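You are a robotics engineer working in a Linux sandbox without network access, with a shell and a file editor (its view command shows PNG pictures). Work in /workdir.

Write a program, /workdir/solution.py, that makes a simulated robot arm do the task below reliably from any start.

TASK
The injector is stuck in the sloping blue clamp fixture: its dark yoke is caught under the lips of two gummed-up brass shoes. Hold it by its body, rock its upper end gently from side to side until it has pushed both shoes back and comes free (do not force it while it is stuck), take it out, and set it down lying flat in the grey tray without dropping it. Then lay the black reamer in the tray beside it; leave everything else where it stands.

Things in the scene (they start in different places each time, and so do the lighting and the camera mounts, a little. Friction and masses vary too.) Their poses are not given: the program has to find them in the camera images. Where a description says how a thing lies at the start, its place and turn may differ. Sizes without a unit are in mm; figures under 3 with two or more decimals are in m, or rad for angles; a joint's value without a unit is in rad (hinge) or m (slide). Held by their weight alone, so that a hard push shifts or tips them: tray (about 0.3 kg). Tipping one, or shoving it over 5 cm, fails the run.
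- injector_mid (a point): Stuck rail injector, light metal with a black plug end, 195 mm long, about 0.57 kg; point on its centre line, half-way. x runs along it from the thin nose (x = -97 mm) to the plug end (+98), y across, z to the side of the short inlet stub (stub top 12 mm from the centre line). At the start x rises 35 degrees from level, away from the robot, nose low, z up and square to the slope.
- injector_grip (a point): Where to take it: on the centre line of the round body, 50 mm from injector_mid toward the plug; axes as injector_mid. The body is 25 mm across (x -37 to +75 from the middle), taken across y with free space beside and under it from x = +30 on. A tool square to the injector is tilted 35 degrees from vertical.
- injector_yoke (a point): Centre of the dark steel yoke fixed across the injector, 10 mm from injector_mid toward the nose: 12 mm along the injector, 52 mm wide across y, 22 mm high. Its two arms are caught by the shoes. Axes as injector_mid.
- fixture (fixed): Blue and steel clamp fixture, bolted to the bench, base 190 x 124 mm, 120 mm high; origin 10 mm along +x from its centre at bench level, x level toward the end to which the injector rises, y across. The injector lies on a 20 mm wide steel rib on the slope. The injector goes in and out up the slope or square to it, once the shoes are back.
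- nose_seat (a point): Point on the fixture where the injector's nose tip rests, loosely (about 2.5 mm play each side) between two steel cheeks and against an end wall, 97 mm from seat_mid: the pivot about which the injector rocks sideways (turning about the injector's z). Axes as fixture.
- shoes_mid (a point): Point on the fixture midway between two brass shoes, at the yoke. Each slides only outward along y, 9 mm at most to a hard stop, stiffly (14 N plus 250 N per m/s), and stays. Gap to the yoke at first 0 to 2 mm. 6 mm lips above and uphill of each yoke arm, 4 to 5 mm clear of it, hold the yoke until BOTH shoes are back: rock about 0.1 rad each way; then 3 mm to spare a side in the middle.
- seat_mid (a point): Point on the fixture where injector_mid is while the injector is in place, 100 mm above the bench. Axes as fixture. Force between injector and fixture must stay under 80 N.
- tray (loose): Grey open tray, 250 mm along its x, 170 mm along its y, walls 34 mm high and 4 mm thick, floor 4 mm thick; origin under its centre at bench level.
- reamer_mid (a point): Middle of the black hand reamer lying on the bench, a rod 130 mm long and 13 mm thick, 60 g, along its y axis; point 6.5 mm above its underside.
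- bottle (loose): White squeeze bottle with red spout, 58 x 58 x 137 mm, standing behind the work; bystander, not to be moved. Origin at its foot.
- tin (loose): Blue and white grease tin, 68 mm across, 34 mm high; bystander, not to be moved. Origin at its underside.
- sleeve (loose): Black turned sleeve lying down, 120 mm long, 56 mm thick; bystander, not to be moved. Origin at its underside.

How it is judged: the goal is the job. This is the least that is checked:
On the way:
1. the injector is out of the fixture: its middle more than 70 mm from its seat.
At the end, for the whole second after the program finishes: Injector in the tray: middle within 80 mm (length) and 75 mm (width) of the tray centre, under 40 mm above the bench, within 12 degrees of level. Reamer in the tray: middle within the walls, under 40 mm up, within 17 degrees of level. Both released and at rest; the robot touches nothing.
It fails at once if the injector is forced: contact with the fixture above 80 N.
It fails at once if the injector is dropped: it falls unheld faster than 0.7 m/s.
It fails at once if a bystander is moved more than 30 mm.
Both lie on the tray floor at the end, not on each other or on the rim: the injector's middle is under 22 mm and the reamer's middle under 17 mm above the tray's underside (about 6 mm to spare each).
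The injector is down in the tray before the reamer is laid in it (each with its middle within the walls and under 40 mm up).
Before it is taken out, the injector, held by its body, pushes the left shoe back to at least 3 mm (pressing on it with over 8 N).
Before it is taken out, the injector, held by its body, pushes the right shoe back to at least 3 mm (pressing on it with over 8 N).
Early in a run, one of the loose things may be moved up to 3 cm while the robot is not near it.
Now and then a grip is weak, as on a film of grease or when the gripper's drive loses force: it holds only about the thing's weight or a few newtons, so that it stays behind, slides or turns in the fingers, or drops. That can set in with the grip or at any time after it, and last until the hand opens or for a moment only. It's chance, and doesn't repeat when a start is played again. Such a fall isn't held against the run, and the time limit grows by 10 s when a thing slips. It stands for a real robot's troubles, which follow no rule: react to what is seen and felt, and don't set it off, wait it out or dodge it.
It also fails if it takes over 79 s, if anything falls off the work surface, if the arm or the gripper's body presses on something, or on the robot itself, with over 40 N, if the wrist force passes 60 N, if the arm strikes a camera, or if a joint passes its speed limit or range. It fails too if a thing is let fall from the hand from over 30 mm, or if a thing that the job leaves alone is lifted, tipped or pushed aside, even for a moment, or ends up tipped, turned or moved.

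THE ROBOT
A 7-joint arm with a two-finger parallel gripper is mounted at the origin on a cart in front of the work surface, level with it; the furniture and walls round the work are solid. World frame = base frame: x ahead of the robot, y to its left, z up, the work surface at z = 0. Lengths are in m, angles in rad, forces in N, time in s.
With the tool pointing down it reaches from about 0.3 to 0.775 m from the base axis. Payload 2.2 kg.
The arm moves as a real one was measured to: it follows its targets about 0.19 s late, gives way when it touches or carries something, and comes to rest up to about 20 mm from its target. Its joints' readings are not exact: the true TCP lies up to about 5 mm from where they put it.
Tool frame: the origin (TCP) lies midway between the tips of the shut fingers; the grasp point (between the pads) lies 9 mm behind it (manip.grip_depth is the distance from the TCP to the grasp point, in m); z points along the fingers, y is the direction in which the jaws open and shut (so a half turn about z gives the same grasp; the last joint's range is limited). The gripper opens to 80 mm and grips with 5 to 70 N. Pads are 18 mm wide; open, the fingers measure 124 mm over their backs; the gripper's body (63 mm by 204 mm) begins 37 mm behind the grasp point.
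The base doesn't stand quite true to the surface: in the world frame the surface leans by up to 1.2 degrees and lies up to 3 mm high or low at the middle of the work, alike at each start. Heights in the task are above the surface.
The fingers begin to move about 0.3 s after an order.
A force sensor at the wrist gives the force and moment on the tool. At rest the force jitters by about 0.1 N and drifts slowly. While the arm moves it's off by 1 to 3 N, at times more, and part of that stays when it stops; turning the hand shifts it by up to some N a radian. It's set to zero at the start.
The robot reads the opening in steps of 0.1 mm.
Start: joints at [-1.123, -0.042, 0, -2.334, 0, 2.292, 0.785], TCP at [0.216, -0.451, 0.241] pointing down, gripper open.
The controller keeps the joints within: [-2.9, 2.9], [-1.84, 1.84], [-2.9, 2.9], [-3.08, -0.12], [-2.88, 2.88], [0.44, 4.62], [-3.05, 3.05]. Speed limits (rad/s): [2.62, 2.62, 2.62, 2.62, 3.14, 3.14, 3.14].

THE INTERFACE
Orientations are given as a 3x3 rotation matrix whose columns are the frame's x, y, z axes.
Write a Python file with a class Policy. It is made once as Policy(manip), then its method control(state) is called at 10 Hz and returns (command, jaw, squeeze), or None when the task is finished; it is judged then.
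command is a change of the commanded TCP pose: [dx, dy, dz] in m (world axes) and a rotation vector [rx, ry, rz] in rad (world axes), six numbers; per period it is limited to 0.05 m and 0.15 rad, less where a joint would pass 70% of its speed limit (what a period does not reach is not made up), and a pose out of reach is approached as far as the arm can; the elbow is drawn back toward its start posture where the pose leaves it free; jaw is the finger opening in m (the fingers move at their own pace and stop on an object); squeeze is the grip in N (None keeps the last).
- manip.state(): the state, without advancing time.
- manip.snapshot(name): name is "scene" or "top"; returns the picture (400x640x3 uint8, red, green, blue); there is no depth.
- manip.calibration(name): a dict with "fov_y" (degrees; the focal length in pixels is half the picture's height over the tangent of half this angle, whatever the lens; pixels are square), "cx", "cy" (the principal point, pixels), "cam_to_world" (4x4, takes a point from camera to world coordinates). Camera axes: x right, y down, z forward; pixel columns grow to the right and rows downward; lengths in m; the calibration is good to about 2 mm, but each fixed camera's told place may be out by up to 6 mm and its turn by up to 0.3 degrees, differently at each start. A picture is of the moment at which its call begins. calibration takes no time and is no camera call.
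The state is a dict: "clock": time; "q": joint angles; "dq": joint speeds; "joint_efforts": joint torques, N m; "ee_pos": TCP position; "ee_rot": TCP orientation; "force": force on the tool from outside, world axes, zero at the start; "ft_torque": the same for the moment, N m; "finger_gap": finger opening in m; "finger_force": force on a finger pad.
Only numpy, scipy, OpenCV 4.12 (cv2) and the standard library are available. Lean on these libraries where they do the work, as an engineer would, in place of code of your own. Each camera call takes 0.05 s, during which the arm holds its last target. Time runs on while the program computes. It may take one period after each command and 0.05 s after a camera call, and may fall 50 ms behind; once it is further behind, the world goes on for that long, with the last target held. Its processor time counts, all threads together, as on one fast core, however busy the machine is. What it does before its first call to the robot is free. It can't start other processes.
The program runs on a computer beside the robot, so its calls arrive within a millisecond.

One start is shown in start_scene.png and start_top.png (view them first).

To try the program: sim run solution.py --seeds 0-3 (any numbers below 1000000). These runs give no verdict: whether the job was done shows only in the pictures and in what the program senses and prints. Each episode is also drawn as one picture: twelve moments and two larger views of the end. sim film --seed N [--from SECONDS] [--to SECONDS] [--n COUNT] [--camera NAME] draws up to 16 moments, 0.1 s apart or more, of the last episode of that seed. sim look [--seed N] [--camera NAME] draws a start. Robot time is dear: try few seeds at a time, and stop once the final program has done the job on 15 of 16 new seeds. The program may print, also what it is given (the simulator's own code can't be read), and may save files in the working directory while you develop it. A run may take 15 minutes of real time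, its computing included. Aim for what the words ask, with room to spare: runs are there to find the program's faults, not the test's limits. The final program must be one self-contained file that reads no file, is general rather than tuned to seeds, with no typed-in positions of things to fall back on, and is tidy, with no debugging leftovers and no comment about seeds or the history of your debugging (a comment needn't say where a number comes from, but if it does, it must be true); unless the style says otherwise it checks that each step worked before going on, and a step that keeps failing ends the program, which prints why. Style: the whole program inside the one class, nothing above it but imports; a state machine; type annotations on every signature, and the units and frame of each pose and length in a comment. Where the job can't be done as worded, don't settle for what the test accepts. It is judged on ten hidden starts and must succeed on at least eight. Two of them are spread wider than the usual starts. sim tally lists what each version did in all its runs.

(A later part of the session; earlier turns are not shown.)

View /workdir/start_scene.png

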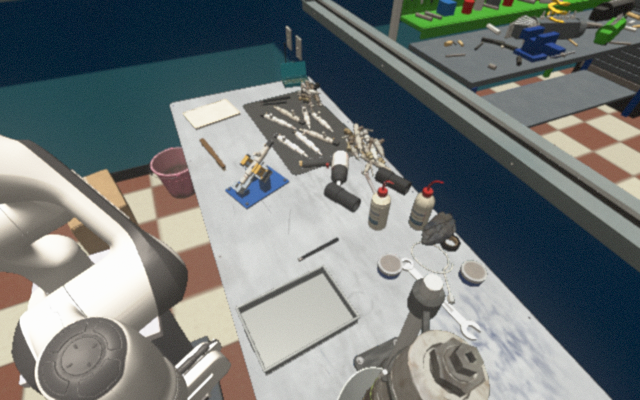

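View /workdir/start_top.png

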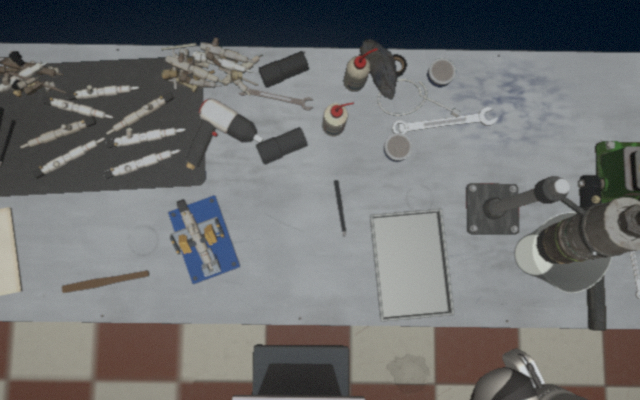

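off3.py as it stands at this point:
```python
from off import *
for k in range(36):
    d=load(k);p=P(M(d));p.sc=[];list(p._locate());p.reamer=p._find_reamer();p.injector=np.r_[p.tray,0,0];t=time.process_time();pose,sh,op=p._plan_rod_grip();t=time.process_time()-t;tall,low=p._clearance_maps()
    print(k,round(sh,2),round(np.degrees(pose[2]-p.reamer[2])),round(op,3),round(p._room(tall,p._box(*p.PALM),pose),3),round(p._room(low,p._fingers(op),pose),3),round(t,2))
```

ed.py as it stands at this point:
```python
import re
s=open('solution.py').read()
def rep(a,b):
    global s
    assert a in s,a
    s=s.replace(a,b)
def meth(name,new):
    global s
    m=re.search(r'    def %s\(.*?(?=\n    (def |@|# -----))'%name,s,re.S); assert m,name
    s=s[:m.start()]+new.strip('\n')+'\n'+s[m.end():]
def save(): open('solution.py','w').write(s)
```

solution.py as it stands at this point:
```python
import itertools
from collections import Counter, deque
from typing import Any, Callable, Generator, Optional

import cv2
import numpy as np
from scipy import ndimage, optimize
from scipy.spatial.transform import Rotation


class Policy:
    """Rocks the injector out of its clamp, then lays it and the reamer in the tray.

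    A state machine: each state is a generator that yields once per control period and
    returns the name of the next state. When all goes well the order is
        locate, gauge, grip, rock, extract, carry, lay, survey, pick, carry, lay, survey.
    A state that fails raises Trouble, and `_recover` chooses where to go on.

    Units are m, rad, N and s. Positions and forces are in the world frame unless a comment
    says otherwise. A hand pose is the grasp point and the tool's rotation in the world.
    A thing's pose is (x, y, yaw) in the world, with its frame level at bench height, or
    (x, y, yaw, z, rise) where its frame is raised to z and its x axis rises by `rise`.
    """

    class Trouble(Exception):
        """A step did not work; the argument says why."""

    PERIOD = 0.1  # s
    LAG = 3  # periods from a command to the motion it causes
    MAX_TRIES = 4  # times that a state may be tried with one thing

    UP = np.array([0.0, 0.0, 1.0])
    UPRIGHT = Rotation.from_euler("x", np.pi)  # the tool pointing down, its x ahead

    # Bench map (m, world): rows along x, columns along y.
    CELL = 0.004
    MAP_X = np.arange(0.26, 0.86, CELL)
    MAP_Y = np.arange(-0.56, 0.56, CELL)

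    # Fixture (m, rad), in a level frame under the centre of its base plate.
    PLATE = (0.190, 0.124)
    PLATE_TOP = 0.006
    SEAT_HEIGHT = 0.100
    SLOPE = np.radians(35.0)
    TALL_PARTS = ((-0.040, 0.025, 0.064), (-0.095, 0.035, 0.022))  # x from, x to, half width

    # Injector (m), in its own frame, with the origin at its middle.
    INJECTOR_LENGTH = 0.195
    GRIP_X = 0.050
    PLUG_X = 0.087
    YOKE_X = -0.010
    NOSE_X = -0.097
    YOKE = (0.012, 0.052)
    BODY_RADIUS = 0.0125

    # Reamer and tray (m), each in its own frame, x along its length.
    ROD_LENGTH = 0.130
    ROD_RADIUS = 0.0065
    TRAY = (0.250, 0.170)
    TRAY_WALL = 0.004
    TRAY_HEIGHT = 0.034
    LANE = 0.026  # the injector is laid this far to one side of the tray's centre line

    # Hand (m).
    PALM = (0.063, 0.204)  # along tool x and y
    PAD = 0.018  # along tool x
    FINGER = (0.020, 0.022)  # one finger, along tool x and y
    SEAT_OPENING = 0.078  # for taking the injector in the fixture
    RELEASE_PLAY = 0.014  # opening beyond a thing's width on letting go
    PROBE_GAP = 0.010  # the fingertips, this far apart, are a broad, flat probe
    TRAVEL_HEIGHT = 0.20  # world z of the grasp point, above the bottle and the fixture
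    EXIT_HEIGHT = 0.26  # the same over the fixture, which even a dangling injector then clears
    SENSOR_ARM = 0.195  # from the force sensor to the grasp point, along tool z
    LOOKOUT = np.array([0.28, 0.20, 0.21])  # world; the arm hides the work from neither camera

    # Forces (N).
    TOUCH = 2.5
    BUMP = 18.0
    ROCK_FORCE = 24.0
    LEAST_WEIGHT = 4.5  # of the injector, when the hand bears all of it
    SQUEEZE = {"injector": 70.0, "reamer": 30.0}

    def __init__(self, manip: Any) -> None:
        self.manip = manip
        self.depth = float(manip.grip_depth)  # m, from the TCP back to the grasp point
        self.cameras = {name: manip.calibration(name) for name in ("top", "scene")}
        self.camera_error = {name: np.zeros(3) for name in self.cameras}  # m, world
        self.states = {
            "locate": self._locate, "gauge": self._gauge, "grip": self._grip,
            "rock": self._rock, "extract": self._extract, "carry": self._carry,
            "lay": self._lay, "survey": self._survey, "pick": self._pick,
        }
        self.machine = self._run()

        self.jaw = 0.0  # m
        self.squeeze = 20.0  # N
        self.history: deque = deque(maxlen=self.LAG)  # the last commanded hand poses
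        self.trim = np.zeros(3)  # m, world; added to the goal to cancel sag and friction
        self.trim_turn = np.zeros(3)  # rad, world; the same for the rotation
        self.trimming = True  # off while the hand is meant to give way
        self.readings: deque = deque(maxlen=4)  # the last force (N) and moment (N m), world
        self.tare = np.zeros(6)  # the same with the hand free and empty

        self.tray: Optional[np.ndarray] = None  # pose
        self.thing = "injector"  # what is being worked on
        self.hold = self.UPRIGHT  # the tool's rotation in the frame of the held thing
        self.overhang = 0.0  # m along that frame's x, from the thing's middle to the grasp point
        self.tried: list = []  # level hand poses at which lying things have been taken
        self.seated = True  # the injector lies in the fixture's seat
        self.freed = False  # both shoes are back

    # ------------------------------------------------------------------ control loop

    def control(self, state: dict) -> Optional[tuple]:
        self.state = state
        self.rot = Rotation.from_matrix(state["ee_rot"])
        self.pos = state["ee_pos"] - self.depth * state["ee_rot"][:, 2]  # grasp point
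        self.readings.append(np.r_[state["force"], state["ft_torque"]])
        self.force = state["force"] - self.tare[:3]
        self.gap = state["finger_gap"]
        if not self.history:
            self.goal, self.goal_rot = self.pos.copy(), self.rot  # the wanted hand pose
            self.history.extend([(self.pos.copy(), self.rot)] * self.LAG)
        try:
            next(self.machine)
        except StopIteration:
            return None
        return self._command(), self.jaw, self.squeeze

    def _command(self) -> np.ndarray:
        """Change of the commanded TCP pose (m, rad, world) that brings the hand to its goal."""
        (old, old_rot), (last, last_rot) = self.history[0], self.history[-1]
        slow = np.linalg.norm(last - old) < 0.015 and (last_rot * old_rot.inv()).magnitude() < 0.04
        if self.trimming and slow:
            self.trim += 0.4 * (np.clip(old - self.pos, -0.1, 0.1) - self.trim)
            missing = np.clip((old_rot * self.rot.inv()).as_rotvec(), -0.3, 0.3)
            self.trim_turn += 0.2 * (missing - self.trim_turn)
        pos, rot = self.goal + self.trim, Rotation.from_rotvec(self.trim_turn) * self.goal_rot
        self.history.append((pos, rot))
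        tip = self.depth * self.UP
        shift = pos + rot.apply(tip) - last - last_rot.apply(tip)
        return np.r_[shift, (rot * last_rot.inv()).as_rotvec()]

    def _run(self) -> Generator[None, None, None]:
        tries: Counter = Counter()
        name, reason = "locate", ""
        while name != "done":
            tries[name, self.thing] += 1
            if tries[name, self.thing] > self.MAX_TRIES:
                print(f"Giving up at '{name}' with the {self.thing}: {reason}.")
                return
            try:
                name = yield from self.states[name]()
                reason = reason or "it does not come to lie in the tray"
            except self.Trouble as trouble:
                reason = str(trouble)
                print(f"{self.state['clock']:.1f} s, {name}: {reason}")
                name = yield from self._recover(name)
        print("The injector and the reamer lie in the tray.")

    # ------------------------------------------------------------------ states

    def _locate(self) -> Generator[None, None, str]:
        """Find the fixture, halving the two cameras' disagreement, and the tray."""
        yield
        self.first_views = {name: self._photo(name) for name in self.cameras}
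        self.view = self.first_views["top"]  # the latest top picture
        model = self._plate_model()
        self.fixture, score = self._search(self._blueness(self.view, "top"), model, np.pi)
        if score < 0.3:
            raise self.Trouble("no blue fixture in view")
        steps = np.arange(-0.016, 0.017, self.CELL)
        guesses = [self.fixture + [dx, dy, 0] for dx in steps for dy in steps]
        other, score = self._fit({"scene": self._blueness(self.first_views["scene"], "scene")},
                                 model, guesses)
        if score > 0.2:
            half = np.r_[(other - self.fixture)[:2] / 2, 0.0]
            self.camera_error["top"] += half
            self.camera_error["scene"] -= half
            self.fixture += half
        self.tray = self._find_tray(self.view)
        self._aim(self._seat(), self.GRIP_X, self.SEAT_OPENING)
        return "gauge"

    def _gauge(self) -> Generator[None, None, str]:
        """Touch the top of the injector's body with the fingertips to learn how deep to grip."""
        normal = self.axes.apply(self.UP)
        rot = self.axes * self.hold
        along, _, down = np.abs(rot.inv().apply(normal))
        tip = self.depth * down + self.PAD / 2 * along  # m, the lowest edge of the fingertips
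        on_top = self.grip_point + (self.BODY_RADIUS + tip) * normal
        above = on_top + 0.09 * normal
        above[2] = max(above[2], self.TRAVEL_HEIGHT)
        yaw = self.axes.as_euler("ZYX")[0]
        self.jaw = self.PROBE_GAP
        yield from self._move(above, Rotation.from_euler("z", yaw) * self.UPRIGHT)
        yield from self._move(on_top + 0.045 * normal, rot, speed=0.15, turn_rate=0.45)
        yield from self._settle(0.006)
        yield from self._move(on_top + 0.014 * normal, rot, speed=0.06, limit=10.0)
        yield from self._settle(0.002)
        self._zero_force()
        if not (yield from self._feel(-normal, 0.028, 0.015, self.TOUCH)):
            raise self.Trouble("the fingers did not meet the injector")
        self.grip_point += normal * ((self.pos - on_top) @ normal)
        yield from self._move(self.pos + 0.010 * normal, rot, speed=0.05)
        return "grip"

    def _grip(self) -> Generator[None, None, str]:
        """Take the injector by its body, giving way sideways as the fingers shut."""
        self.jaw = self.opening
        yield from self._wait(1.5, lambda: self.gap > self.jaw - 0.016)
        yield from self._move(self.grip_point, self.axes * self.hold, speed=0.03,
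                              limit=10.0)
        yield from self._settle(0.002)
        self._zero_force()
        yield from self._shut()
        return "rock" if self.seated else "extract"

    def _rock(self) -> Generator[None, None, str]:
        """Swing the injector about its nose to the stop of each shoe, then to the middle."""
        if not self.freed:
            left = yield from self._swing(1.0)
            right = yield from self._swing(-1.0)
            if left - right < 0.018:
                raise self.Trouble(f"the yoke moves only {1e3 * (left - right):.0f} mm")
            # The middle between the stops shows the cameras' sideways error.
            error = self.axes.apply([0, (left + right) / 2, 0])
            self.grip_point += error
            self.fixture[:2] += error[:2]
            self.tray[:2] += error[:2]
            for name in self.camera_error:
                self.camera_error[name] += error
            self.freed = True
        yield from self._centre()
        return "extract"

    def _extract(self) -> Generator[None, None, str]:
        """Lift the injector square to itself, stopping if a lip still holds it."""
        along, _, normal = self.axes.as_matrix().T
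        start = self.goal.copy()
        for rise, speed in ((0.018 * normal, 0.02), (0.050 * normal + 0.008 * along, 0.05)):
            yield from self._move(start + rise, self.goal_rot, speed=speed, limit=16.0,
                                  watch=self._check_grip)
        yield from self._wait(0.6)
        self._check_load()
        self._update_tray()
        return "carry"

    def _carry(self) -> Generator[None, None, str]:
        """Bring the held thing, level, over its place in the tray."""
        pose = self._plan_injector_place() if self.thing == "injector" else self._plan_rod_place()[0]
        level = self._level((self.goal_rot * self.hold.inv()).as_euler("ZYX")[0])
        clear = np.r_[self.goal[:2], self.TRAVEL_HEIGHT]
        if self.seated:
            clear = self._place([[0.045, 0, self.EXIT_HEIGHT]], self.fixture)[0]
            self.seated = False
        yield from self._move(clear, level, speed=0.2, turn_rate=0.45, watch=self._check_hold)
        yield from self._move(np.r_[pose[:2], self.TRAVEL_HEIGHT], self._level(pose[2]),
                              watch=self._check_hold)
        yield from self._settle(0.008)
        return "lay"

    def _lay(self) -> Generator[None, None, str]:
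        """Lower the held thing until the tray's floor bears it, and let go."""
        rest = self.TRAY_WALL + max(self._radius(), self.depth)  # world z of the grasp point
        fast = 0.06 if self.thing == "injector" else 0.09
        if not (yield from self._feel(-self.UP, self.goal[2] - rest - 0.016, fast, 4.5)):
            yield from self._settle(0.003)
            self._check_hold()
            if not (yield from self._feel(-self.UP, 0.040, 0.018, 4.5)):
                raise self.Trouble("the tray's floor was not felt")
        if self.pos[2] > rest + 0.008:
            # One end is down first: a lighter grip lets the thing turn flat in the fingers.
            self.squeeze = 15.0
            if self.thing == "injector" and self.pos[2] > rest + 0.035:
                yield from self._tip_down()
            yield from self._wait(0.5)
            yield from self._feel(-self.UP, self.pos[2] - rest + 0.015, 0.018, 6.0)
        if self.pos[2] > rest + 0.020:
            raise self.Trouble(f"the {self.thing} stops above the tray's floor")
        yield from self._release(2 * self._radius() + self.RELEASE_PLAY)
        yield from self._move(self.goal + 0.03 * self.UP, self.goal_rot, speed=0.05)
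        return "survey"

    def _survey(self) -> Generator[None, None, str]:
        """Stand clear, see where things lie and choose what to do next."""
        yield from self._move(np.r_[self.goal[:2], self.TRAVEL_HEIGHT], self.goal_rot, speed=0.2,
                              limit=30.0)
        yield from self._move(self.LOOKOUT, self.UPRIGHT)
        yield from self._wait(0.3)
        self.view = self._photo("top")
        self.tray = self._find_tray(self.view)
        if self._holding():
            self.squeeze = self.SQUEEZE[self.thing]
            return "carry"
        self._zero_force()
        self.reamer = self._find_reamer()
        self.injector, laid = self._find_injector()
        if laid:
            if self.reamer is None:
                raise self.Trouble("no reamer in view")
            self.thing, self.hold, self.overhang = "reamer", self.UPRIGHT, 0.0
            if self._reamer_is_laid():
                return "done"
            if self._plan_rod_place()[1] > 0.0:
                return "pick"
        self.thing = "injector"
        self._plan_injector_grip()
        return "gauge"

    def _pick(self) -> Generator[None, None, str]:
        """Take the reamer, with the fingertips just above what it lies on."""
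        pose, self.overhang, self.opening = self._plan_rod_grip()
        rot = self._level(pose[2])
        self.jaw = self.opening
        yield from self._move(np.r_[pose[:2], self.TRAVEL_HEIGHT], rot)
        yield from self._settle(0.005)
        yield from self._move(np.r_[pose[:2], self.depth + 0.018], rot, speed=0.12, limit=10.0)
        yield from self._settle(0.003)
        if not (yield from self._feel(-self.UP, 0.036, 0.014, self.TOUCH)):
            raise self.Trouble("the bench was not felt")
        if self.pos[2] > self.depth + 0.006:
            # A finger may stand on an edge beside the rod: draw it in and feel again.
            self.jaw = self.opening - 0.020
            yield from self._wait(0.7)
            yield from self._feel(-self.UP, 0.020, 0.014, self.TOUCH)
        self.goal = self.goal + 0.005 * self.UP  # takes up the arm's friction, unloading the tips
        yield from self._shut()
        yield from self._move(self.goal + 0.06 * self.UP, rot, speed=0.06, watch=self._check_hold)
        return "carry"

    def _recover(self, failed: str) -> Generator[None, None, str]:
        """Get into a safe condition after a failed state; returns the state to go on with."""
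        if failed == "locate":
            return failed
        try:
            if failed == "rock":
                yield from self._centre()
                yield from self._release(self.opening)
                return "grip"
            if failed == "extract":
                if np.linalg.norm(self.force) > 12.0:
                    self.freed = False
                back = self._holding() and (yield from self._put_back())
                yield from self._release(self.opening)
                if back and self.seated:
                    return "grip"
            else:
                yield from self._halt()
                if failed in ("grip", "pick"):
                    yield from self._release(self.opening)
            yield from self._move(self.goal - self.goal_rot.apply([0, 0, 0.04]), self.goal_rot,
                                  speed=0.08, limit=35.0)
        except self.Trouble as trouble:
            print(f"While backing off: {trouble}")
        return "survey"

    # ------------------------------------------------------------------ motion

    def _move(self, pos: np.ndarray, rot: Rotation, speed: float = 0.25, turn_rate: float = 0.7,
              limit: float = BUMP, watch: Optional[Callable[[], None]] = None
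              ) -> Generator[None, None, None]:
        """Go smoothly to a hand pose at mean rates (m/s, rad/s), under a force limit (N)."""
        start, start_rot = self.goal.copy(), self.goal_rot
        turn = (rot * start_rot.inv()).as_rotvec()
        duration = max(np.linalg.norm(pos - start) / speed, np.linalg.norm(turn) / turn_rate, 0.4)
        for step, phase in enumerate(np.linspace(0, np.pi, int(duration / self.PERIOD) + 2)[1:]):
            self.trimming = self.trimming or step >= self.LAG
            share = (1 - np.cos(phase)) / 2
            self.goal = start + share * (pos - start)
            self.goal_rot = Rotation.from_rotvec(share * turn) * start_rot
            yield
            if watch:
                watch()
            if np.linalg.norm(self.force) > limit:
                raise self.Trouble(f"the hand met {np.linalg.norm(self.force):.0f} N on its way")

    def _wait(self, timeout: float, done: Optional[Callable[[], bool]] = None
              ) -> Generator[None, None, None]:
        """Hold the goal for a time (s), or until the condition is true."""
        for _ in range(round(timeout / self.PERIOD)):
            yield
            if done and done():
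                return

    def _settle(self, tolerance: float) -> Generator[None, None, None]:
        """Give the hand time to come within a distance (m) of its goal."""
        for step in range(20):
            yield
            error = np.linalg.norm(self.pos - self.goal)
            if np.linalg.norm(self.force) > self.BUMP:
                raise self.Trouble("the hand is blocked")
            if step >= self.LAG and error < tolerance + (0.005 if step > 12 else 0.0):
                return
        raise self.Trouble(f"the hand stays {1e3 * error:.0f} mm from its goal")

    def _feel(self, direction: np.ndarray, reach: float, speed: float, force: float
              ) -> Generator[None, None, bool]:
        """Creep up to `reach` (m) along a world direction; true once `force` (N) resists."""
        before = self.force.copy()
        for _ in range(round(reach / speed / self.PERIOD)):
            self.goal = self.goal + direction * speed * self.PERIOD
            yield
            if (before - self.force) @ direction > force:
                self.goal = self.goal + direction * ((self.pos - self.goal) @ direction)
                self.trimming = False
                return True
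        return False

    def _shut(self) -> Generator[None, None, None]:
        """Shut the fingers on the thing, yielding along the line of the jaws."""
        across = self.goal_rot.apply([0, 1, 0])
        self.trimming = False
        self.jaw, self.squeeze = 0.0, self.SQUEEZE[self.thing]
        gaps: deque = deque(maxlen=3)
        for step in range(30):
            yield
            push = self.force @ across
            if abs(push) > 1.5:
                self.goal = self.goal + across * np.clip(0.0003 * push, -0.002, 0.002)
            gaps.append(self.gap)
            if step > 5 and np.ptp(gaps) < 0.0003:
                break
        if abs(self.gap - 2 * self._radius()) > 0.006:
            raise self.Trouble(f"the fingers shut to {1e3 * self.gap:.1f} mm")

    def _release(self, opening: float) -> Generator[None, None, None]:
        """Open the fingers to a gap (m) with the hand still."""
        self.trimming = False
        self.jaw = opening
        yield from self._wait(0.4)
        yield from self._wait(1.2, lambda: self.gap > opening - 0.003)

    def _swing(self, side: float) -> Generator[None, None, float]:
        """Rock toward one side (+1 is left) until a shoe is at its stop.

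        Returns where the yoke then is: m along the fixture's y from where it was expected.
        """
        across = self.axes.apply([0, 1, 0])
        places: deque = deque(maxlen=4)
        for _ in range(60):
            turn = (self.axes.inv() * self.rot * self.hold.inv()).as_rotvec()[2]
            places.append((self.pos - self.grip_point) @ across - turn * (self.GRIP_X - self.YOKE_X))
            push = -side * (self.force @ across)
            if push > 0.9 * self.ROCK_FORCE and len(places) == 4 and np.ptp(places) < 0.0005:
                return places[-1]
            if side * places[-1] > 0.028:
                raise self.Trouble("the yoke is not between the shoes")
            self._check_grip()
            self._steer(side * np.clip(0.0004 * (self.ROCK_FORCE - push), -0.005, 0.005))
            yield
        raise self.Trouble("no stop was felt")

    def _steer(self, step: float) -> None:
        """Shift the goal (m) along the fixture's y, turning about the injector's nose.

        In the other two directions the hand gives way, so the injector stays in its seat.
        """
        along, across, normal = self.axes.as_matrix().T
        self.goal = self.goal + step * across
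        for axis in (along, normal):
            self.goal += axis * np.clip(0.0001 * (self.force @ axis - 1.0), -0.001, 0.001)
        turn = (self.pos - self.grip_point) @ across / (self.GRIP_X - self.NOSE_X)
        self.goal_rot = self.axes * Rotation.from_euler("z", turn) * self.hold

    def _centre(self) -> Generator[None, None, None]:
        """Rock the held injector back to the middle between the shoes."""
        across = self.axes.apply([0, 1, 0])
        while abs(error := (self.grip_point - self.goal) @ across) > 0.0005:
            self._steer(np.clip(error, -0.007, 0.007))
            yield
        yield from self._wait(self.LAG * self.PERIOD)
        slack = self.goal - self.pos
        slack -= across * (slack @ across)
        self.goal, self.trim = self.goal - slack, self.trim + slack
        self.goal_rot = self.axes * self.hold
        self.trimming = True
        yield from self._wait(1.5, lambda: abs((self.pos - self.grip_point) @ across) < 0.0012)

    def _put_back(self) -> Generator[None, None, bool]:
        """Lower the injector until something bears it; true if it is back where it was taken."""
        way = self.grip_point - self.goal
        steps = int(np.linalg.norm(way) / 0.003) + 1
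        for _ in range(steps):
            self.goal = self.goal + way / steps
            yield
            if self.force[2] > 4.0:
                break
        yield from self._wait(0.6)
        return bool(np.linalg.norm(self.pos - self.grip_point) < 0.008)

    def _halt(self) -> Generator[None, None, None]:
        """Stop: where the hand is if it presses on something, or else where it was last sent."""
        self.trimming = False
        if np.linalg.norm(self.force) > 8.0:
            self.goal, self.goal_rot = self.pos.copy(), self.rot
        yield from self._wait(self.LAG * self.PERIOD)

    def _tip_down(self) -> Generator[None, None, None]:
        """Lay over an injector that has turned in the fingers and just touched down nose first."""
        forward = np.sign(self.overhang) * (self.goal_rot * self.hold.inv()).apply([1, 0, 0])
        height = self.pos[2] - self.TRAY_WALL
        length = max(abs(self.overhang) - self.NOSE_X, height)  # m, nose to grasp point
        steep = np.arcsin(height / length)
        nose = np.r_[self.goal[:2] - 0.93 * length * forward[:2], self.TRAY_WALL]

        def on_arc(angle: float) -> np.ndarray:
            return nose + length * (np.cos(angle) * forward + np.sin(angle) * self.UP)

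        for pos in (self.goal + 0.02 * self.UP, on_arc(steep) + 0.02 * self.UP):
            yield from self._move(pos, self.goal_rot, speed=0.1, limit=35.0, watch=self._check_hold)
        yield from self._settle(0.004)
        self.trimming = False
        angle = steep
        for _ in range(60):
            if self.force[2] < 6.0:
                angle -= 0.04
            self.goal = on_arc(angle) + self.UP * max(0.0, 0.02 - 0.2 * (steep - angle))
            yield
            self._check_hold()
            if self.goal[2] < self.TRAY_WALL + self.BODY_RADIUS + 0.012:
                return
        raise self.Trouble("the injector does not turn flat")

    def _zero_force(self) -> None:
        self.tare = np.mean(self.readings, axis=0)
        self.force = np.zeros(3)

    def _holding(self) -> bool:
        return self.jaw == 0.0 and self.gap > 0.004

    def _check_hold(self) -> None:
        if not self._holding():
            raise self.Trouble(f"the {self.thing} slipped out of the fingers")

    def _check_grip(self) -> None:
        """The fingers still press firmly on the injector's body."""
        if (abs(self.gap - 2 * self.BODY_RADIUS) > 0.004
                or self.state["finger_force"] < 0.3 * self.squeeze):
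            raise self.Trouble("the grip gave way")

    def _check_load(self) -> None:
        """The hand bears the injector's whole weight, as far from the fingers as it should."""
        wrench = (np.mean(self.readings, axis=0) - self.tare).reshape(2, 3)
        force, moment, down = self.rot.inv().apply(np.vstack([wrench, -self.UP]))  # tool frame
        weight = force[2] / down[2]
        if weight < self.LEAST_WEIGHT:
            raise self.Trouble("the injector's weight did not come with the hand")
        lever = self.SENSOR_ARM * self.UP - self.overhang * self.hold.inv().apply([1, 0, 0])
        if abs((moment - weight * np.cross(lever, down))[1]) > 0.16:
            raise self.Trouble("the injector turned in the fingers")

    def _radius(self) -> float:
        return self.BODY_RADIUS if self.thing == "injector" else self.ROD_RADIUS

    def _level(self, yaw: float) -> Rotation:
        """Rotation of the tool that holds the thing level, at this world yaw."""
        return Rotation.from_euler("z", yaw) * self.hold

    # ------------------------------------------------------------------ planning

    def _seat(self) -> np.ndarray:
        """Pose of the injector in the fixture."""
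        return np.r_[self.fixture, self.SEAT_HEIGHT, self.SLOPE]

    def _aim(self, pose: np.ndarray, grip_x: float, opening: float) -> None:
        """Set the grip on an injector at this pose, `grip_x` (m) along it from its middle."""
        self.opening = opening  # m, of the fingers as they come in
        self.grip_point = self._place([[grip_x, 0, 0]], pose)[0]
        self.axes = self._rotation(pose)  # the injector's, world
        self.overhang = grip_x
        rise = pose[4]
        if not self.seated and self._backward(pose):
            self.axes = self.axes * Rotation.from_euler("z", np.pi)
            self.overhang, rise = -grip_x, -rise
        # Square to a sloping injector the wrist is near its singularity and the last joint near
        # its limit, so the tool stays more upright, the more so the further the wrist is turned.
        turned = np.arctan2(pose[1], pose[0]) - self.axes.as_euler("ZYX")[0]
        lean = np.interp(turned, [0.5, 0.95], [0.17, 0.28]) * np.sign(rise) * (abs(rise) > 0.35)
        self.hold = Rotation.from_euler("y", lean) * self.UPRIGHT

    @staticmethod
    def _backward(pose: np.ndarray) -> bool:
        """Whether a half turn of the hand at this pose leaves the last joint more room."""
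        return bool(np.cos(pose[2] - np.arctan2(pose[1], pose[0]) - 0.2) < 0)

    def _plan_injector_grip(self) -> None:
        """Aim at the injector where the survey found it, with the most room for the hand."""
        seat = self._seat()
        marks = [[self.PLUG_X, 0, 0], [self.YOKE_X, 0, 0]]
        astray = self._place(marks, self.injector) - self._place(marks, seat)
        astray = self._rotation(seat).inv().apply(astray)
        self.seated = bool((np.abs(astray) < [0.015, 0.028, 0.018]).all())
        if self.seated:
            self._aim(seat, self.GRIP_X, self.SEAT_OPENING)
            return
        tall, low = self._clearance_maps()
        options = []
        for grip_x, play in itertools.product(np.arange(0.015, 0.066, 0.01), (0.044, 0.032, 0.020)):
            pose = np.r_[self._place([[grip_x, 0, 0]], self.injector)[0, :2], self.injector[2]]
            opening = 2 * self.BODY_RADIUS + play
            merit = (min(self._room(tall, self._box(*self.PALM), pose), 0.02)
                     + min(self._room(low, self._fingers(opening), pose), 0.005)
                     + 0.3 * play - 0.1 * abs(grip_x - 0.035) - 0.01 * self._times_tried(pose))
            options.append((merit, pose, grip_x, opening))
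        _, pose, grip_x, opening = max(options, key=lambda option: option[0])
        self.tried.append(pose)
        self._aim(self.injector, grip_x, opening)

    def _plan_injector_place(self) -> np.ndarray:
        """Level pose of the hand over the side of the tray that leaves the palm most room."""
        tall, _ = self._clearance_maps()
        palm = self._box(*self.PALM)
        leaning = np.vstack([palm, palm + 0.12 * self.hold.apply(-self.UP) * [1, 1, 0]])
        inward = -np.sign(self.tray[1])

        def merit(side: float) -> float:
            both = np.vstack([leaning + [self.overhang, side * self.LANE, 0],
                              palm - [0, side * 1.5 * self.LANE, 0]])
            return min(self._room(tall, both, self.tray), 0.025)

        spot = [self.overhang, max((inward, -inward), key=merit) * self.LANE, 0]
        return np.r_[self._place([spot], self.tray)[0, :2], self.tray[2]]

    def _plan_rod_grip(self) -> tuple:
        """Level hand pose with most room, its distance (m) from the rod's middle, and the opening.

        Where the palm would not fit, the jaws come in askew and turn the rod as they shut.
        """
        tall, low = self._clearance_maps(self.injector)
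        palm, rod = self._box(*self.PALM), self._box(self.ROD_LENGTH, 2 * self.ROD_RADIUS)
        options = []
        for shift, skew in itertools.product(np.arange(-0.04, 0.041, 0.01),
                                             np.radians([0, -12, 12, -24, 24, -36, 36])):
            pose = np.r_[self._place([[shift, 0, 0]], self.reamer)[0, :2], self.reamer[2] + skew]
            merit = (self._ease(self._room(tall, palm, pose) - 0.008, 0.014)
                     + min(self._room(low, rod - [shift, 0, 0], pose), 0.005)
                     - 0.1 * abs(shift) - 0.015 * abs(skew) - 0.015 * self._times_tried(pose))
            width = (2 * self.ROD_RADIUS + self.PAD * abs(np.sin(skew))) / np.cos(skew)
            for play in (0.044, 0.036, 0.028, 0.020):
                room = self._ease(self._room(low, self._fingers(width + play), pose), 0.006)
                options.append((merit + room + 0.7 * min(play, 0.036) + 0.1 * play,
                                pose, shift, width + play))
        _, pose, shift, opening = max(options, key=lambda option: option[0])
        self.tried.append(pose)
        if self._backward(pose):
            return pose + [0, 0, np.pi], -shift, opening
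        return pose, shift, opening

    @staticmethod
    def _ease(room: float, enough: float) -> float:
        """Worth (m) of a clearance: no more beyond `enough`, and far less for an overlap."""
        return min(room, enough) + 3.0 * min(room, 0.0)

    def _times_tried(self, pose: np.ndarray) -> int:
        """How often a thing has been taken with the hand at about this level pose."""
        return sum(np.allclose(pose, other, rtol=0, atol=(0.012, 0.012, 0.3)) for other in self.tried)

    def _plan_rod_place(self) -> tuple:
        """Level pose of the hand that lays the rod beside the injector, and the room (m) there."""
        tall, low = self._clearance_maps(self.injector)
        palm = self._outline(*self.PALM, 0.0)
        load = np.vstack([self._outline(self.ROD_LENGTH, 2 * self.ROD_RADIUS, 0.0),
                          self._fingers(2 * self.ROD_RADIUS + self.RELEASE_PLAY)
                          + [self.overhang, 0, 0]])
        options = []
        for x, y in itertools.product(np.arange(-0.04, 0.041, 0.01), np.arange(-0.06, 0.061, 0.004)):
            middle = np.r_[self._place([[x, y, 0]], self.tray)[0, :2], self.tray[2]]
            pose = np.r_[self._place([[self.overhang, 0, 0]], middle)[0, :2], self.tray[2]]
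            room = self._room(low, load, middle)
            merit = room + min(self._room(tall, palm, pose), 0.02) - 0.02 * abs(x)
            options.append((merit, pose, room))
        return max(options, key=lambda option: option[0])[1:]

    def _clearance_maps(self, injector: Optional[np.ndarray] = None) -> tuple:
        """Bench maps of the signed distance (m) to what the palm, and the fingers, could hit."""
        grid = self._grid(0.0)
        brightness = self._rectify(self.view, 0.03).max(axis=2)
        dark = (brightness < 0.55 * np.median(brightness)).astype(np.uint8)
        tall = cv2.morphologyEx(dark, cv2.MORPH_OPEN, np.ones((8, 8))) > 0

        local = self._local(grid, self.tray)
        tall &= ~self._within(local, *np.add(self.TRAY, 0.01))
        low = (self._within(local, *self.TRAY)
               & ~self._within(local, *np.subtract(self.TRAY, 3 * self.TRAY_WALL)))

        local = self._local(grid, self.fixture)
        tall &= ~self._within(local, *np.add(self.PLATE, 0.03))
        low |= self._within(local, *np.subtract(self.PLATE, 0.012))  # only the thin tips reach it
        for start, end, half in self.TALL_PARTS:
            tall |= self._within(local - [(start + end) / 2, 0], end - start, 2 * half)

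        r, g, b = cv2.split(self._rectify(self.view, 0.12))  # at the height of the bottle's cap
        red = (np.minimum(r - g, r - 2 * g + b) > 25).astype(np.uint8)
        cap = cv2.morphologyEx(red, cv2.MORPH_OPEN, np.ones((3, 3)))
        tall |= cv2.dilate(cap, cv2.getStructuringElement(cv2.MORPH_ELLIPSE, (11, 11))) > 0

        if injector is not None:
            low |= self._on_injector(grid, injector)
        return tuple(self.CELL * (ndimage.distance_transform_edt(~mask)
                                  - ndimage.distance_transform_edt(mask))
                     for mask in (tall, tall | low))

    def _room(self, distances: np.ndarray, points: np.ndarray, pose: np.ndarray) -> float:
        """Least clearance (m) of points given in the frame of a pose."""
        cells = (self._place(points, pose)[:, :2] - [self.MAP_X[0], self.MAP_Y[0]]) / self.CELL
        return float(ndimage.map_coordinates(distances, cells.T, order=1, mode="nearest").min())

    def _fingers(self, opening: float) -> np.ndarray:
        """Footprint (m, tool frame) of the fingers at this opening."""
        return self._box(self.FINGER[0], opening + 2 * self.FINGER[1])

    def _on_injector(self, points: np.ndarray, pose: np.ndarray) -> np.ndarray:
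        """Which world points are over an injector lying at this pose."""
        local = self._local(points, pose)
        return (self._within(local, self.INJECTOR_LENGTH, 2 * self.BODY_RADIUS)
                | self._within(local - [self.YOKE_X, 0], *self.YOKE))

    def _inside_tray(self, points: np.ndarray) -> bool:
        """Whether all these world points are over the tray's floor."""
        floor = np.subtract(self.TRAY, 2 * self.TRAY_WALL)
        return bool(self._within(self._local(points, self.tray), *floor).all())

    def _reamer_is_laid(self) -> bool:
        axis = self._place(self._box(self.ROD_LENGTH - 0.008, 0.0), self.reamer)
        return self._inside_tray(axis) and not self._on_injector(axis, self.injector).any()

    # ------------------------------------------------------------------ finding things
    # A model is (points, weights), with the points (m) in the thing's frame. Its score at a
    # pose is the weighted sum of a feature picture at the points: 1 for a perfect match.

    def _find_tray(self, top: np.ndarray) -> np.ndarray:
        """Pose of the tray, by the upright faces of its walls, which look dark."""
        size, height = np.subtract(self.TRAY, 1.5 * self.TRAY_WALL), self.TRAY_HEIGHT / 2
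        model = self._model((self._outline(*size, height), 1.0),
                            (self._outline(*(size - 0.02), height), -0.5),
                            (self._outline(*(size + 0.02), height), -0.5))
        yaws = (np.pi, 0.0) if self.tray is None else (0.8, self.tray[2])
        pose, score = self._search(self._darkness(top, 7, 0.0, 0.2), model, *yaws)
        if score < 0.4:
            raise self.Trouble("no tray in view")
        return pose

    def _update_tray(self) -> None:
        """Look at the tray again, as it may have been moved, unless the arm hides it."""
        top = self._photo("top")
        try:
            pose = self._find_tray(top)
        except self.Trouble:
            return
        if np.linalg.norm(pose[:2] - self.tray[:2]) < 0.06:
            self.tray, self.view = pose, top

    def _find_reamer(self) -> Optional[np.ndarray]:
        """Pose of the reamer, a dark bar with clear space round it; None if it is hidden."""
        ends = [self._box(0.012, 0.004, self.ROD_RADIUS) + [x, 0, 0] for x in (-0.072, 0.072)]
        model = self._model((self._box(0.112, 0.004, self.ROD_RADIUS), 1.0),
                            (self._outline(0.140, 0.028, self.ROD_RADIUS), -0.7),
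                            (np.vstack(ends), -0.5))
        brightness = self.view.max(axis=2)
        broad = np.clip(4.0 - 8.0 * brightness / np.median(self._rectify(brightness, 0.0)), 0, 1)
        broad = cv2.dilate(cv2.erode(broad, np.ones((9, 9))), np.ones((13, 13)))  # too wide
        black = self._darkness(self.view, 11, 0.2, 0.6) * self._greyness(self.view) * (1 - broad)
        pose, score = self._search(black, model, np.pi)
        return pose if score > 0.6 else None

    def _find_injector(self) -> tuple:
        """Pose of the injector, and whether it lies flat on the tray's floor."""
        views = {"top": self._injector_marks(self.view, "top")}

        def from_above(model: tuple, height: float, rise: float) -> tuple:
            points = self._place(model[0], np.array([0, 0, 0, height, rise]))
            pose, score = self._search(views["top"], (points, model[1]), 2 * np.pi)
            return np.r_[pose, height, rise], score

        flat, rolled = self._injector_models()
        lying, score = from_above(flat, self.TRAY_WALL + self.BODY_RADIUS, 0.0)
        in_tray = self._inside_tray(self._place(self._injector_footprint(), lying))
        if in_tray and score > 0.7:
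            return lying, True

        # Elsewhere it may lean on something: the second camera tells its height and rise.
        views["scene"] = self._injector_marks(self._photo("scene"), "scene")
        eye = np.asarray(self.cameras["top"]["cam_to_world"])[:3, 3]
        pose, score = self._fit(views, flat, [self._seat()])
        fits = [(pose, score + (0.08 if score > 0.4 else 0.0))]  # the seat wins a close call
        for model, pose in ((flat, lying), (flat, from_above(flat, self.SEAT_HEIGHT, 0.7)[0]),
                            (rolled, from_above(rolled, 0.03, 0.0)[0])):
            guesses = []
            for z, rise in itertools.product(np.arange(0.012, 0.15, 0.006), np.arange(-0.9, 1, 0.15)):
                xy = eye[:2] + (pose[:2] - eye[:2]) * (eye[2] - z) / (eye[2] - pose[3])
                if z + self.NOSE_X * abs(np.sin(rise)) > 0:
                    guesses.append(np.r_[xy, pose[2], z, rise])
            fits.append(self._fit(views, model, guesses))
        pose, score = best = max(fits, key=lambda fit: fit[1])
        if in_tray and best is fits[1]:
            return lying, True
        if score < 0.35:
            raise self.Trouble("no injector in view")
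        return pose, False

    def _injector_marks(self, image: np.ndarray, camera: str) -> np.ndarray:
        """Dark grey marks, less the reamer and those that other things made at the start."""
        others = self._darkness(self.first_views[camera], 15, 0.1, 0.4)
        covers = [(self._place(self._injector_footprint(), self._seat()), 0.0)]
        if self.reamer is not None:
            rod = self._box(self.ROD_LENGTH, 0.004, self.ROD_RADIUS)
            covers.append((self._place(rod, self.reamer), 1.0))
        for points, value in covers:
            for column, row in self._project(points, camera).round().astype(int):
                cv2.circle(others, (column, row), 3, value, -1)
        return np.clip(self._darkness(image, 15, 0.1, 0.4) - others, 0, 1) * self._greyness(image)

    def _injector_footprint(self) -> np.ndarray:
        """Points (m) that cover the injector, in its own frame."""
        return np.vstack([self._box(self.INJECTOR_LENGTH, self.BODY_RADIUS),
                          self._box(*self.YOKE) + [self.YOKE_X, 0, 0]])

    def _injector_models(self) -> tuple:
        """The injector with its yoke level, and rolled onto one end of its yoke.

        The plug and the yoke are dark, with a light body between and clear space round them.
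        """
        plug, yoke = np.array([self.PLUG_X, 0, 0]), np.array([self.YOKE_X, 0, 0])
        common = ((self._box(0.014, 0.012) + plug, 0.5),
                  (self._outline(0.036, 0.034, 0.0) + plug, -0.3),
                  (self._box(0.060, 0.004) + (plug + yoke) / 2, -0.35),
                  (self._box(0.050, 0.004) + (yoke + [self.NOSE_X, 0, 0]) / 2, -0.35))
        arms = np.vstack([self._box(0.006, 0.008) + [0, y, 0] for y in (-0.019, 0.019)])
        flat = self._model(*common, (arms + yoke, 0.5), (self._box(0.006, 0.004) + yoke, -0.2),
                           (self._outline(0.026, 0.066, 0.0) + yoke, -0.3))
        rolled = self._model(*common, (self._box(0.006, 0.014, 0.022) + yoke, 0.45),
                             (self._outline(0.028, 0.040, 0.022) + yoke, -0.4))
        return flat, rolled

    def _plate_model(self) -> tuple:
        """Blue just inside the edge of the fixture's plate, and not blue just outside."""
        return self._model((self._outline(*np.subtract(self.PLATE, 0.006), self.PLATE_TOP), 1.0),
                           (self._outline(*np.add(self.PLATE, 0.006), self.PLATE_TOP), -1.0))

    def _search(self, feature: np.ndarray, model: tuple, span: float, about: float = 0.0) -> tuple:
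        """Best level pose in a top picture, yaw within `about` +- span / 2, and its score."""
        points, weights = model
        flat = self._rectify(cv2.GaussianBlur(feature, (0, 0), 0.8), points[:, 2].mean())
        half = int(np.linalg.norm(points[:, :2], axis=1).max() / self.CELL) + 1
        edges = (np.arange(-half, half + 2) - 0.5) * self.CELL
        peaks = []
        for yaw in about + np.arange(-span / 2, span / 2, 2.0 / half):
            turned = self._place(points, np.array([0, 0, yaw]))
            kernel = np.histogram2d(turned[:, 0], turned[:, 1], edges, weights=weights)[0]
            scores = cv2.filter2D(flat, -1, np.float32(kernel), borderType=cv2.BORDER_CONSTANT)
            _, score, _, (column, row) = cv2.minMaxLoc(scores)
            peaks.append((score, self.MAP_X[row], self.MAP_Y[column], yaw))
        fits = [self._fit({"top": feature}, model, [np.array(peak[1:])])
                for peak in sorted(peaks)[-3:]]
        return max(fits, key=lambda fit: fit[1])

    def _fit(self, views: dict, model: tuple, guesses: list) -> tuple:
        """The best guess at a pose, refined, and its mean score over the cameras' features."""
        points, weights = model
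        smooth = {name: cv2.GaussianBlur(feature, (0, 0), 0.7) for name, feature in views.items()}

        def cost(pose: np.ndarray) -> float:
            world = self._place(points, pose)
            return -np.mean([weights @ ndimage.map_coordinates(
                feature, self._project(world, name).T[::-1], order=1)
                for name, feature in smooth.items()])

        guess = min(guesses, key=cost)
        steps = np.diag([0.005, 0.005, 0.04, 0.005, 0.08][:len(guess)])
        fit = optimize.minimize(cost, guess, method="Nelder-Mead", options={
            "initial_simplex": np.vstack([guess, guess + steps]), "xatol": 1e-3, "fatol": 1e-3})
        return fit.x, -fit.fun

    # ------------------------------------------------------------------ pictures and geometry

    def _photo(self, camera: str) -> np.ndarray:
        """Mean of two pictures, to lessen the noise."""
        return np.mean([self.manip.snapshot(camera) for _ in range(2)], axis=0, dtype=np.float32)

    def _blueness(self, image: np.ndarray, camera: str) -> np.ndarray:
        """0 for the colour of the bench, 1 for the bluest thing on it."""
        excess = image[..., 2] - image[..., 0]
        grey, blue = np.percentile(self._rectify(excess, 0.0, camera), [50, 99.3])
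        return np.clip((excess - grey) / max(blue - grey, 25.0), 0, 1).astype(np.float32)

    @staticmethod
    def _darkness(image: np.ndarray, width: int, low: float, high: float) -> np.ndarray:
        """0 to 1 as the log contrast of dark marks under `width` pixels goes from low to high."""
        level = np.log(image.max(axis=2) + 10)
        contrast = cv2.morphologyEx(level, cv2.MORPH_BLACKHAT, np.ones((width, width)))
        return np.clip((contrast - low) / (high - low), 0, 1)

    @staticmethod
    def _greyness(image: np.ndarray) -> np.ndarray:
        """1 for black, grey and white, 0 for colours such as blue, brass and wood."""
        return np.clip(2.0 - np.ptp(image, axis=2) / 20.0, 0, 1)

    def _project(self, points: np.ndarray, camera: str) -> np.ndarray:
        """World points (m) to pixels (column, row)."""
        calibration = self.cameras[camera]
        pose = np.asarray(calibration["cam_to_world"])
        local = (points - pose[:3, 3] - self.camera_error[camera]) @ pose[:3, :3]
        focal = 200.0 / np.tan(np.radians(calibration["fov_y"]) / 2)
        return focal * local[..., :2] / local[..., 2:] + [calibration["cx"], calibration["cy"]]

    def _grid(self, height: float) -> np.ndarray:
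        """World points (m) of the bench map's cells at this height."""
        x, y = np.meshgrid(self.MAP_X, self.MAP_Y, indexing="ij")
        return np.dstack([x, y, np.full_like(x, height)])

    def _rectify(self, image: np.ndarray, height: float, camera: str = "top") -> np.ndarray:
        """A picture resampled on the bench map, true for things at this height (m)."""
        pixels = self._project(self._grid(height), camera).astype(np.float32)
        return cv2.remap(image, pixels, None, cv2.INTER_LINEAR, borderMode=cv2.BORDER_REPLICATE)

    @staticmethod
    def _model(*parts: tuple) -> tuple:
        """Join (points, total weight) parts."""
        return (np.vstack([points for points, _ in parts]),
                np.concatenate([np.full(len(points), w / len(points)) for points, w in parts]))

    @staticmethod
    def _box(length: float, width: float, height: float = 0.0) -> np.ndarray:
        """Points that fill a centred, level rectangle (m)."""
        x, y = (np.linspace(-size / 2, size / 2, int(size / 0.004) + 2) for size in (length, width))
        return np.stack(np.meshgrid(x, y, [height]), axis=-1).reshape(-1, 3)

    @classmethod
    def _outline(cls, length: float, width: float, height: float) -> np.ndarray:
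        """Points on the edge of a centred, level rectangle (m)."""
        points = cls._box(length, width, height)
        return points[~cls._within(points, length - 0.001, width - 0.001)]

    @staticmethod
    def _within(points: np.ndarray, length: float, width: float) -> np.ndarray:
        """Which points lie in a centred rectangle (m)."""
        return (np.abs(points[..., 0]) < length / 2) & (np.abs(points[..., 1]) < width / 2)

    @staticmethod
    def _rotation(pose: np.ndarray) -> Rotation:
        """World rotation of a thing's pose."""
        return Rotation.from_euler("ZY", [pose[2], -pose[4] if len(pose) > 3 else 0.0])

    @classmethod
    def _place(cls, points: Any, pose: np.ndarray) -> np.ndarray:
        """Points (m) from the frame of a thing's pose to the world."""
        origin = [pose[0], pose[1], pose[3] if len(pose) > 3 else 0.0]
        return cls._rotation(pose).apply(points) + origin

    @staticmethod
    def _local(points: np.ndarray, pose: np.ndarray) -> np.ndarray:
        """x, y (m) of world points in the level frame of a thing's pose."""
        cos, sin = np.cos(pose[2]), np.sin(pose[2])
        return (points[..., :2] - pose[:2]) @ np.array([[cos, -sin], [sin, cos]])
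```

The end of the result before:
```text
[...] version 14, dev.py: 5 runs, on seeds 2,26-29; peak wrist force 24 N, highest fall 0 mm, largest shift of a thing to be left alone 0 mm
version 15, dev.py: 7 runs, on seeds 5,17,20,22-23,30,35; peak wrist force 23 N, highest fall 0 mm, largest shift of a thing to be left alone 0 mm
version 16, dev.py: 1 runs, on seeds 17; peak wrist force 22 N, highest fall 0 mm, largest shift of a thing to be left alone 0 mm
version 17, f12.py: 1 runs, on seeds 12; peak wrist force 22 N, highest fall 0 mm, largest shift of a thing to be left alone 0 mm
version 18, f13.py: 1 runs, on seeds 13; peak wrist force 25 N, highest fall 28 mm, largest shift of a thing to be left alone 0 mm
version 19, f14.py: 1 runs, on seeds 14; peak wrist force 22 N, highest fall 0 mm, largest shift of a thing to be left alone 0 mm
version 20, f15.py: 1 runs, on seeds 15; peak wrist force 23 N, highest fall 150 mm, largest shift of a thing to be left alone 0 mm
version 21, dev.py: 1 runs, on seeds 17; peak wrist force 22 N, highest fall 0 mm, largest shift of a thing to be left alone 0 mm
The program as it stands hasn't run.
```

```bash
cd /workdir && cp solution.py v21.py && OMP_NUM_THREADS=1 python3 off3.py > before.txt; python3 - <<'E'
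from ed import *
rep("""        for shift, skew in itertools.product(np.arange(-0.04, 0.041, 0.01),
                                             np.radians([0, -12, 12, -24, 24, -36, 36])):""",
"""        for shift, skew in itertools.product(np.arange(-0.048, 0.049, 0.008),
                                             np.radians([0, -12, 12, -24, 24, -36, 36])):""")
rep("""                     + min(self._room(low, rod - [shift, 0, 0], pose), 0.005)
""","""                     + self._ease(self._room(low, rod - [shift, 0, 0], pose) - 0.008, 0.004)
""")
save()
E
OMP_NUM_THREADS=1 python3 off3.py > after.txt; paste before.txt after.txt; cat off.py
```

```text
0 0.0 0 0.057 0.048 0.034 0.18	0 0.0 0 0.057 0.048 0.034 0.25
1 0.0 0 0.057 0.068 0.038 0.2	1 0.0 0 0.057 0.068 0.038 0.29
2 0.0 0 0.057 0.083 0.102 0.19	2 0.0 0 0.057 0.083 0.102 0.25
3 0.0 0 0.057 0.057 0.04 0.19	3 0.0 0 0.057 0.057 0.04 0.29
4 0.01 0 0.057 0.022 0.032 0.2	4 0.02 0 0.057 0.028 0.029 0.29
5 0.04 -36 0.073 0.028 0.038 0.18	5 0.05 -24 0.066 0.022 0.022 0.27
6 0.0 0 0.057 0.047 0.036 0.21	6 0.0 0 0.057 0.047 0.036 0.27
7 0.0 0 0.057 0.048 0.091 0.21	7 0.0 0 0.057 0.048 0.091 0.27
8 0.0 0 0.057 0.078 0.109 0.21	8 0.0 0 0.057 0.078 0.109 0.24
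9 0.0 0 0.057 0.11 0.015 0.16	9 0.0 0 0.057 0.11 0.015 0.23
10 0.01 36 0.073 0.032 0.006 0.15	10 0.02 24 0.058 0.02 0.005 0.23
11 0.0 0 0.057 0.034 0.049 0.16	11 0.0 0 0.057 0.034 0.049 0.27
12 0.0 0 0.057 0.087 0.127 0.19	12 0.0 0 0.057 0.087 0.127 0.22
13 0.0 0 0.057 0.091 0.078 0.18	13 0.0 0 0.057 0.091 0.078 0.27
14 0.0 0 0.057 0.05 0.053 0.17	14 0.0 0 0.057 0.05 0.053 0.21
15 0.04 0 0.057 0.024 0.012 0.19	15 0.04 0 0.057 0.024 0.012 0.23
16 0.0 0 0.057 0.032 0.07 0.17	16 0.0 0 0.057 0.032 0.07 0.26
17 0.0 0 0.057 0.059 0.074 0.17	17 0.0 0 0.057 0.059 0.074 0.23
18 0.0 0 0.057 0.025 0.022 0.18	18 0.0 0 0.057 0.025 0.022 0.24
19 0.03 0 0.057 0.025 0.015 0.19	19 0.02 0 0.057 0.023 0.013 0.26
20 0.0 0 0.057 0.066 0.033 0.18	20 0.0 0 0.057 0.066 0.033 0.26
21 0.0 0 0.057 0.036 0.032 0.2	21 0.0 0 0.057 0.036 0.032 0.27
22 0.0 0 0.057 0.069 0.006 0.18	22 0.0 0 0.057 0.069 0.006 0.28
23 0.0 0 0.057 0.015 0.014 0.18	23 0.0 0 0.057 0.015 0.014 0.26
24 0.0 0 0.057 0.031 0.025 0.18	24 0.0 0 0.057 0.031 0.025 0.26
25 0.01 0 0.057 0.03 0.065 0.2	25 0.01 0 0.057 0.028 0.063 0.24
26 -0.04 156 0.066 0.024 0.033 0.19	26 -0.04 156 0.066 0.024 0.033 0.22
27 -0.04 24 0.066 0.02 0.045 0.19	27 -0.04 24 0.066 0.02 0.045 0.22
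28 0.02 0 0.057 0.021 0.051 0.19	28 0.02 0 0.057 0.025 0.048 0.23
29 -0.03 -12 0.061 0.025 0.057 0.18	29 -0.05 0 0.057 0.023 0.046 0.25
30 -0.02 0 0.057 0.022 0.07 0.18	30 -0.02 0 0.057 0.025 0.073 0.23
31 0.0 0 0.057 0.074 0.094 0.16	31 0.0 0 0.057 0.074 0.094 0.27
32 0.0 0 0.057 0.072 0.006 0.17	32 0.0 0 0.057 0.072 0.006 0.23
33 0.04 0 0.057 0.026 0.06 0.19	33 0.04 0 0.057 0.026 0.06 0.23
34 0.0 0 0.057 0.066 0.092 0.21	34 0.0 0 0.057 0.066 0.092 0.23
35 -0.01 0 0.057 0.022 0.037 0.17	35 -0.01 0 0.057 0.022 0.037 0.19
from u import *
import time,sys,glob
from solution import Policy
np.set_printoptions(precision=2,suppress=True,linewidth=200)
class M:
    grip_depth=.0088
    def __init__(s,d): s.d=d;s.i=0
    def calibration(s,n): return s.d[n+'_c']
    def snapshot(s,n): s.i+=1;return s.d[n][s.i%len(s.d[n])]
class P(Policy):
    def _search(s,*a):
        r=super()._search(*a);s.last=r[0];s.sc.append(r[1]);return r
    def _fit(s,v,*a):
        r=super()._fit(v,*a)
        if len(v)==2: s.sc.append(-r[1])
        return r
if __name__=='__main__':
  for k in range(36):
    d=load(k);p=P(M(d));p.sc=[]
    list(p._locate());p.reamer=p._find_reamer();t=time.process_time()
    try: inj,laid=p._find_injector()
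    except Exception as e: inj,laid=p._seat()*0,e
    t=time.process_time()-t
    p.injector=np.r_[p.tray,0,0];pose,sh,op=p._plan_rod_grip();tall,_=p._clearance_maps()
    # false reamer score: paint it out
    u=p._project(p._place(p._outline(.14,.024,0)[[0,-1]]*[1,0,1],p.reamer),'top').astype(int);cv2.line(p.view,tuple(u[0]),tuple(u[1]),np.median(p.view[150:300,200:400],(0,1)).tolist(),12)
    try:p._find_reamer()
    except Exception: pass
    print(k,np.array(p.sc),laid,(inj-p._seat())*[1e3,1e3,57,1e3,57],p.last,round(t,1),round(sh,2),round(np.degrees(pose[2]-p.reamer[2])),round(p._room(tall,p._box(*p.PALM),pose),3))
  for f in glob.glob('logs/*.pk'):
    D=pickle.load(open(f,'rb'));T=[q[2] for q in D['pics'] if q[1]=='top'];S=[q[2] for q in D['pics'] if q[1]=='scene']
    d=dict(top=[T[0]],scene=[S[0]],top_c=D['cam']['top'],scene_c=D['cam']['scene']);p=P(M(d));p.sc=[];list(p._locate())
    p.view=T[-2].astype(np.float32);p.tray=p._find_tray(p.view);p.injector,l=p._find_injector();p.overhang=0;t=time.process_time();pose,room=p._plan_rod_place()
    print(f,np.array(p.sc),l,p._local(p.injector,p.tray)*1e3,p._local(pose,p.tray)*1e3,room,time.process_time()-t)
```

```bash
cd /workdir && cat > off4.py <<'E'
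from off import *
import pickle,itertools
D=pickle.load(open('logs/%s.pk'%sys.argv[1],'rb'));T=[q[2] for q in D['pics'] if q[1]=='top'];S=[q[2] for q in D['pics'] if q[1]=='scene']
d=dict(top=[T[0]],scene=[S[0]],top_c=D['cam']['top'],scene_c=D['cam']['scene']);p=P(M(d));p.sc=[];list(p._locate())
p.view=T[-2].astype(np.float32);p.tray=p._find_tray(p.view);p.reamer=p._find_reamer();p.injector,l=p._find_injector()
tall,low=p._clearance_maps(p.injector);rod=p._box(.13,.013)
for sh in(-.048,-.04,-.03):
  for sk in (0,12,24,36):
    pose=np.r_[p._place([[sh,0,0]],p.reamer)[0,:2],p.reamer[2]+np.radians(sk)]
    print(sh,sk,round(p._room(tall,p._box(*p.PALM),pose),3),round(p._room(low,rod-[sh,0,0],pose),3))
pose,sh,op=p._plan_rod_grip();print(pose,sh,op,np.degrees(pose[2]-p.reamer[2]))
im=cv2.resize(p.view.astype(np.uint8),None,fx=3,fy=3,interpolation=cv2.INTER_CUBIC)
for pts,c in((p._outline(*p.PALM,.045),(255,0,0)),(p._outline(.13,.013,.006)-[sh,0,0],(0,255,0))):
    for u in p._project(p._place(pts,pose),'top'): cv2.circle(im,tuple(((u+.5)*3).astype(int)),1,c,-1)
cv2.imwrite('pics/t.png',im[240:1020,390:1530,::-1])
E
OMP_NUM_THREADS=1 python3 off4.py 4413989
```

View /workdir/pics/t.png

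```text
-0.048 0 -0.023 0.024
-0.048 12 -0.01 0.003
-0.048 24 0.006 -0.013
-0.048 36 0.019 -0.027
-0.04 0 -0.029 0.024
-0.04 12 -0.015 0.005
-0.04 24 -0.004 -0.011
-0.04 36 0.012 -0.023
-0.03 0 -0.035 0.024
-0.03 12 -0.023 0.007
-0.03 24 -0.011 -0.007
-0.03 36 0.004 -0.018
[ 0.56  0.05 -0.23] 0.024000000000000007 0.04914664921159376 -36.0
```

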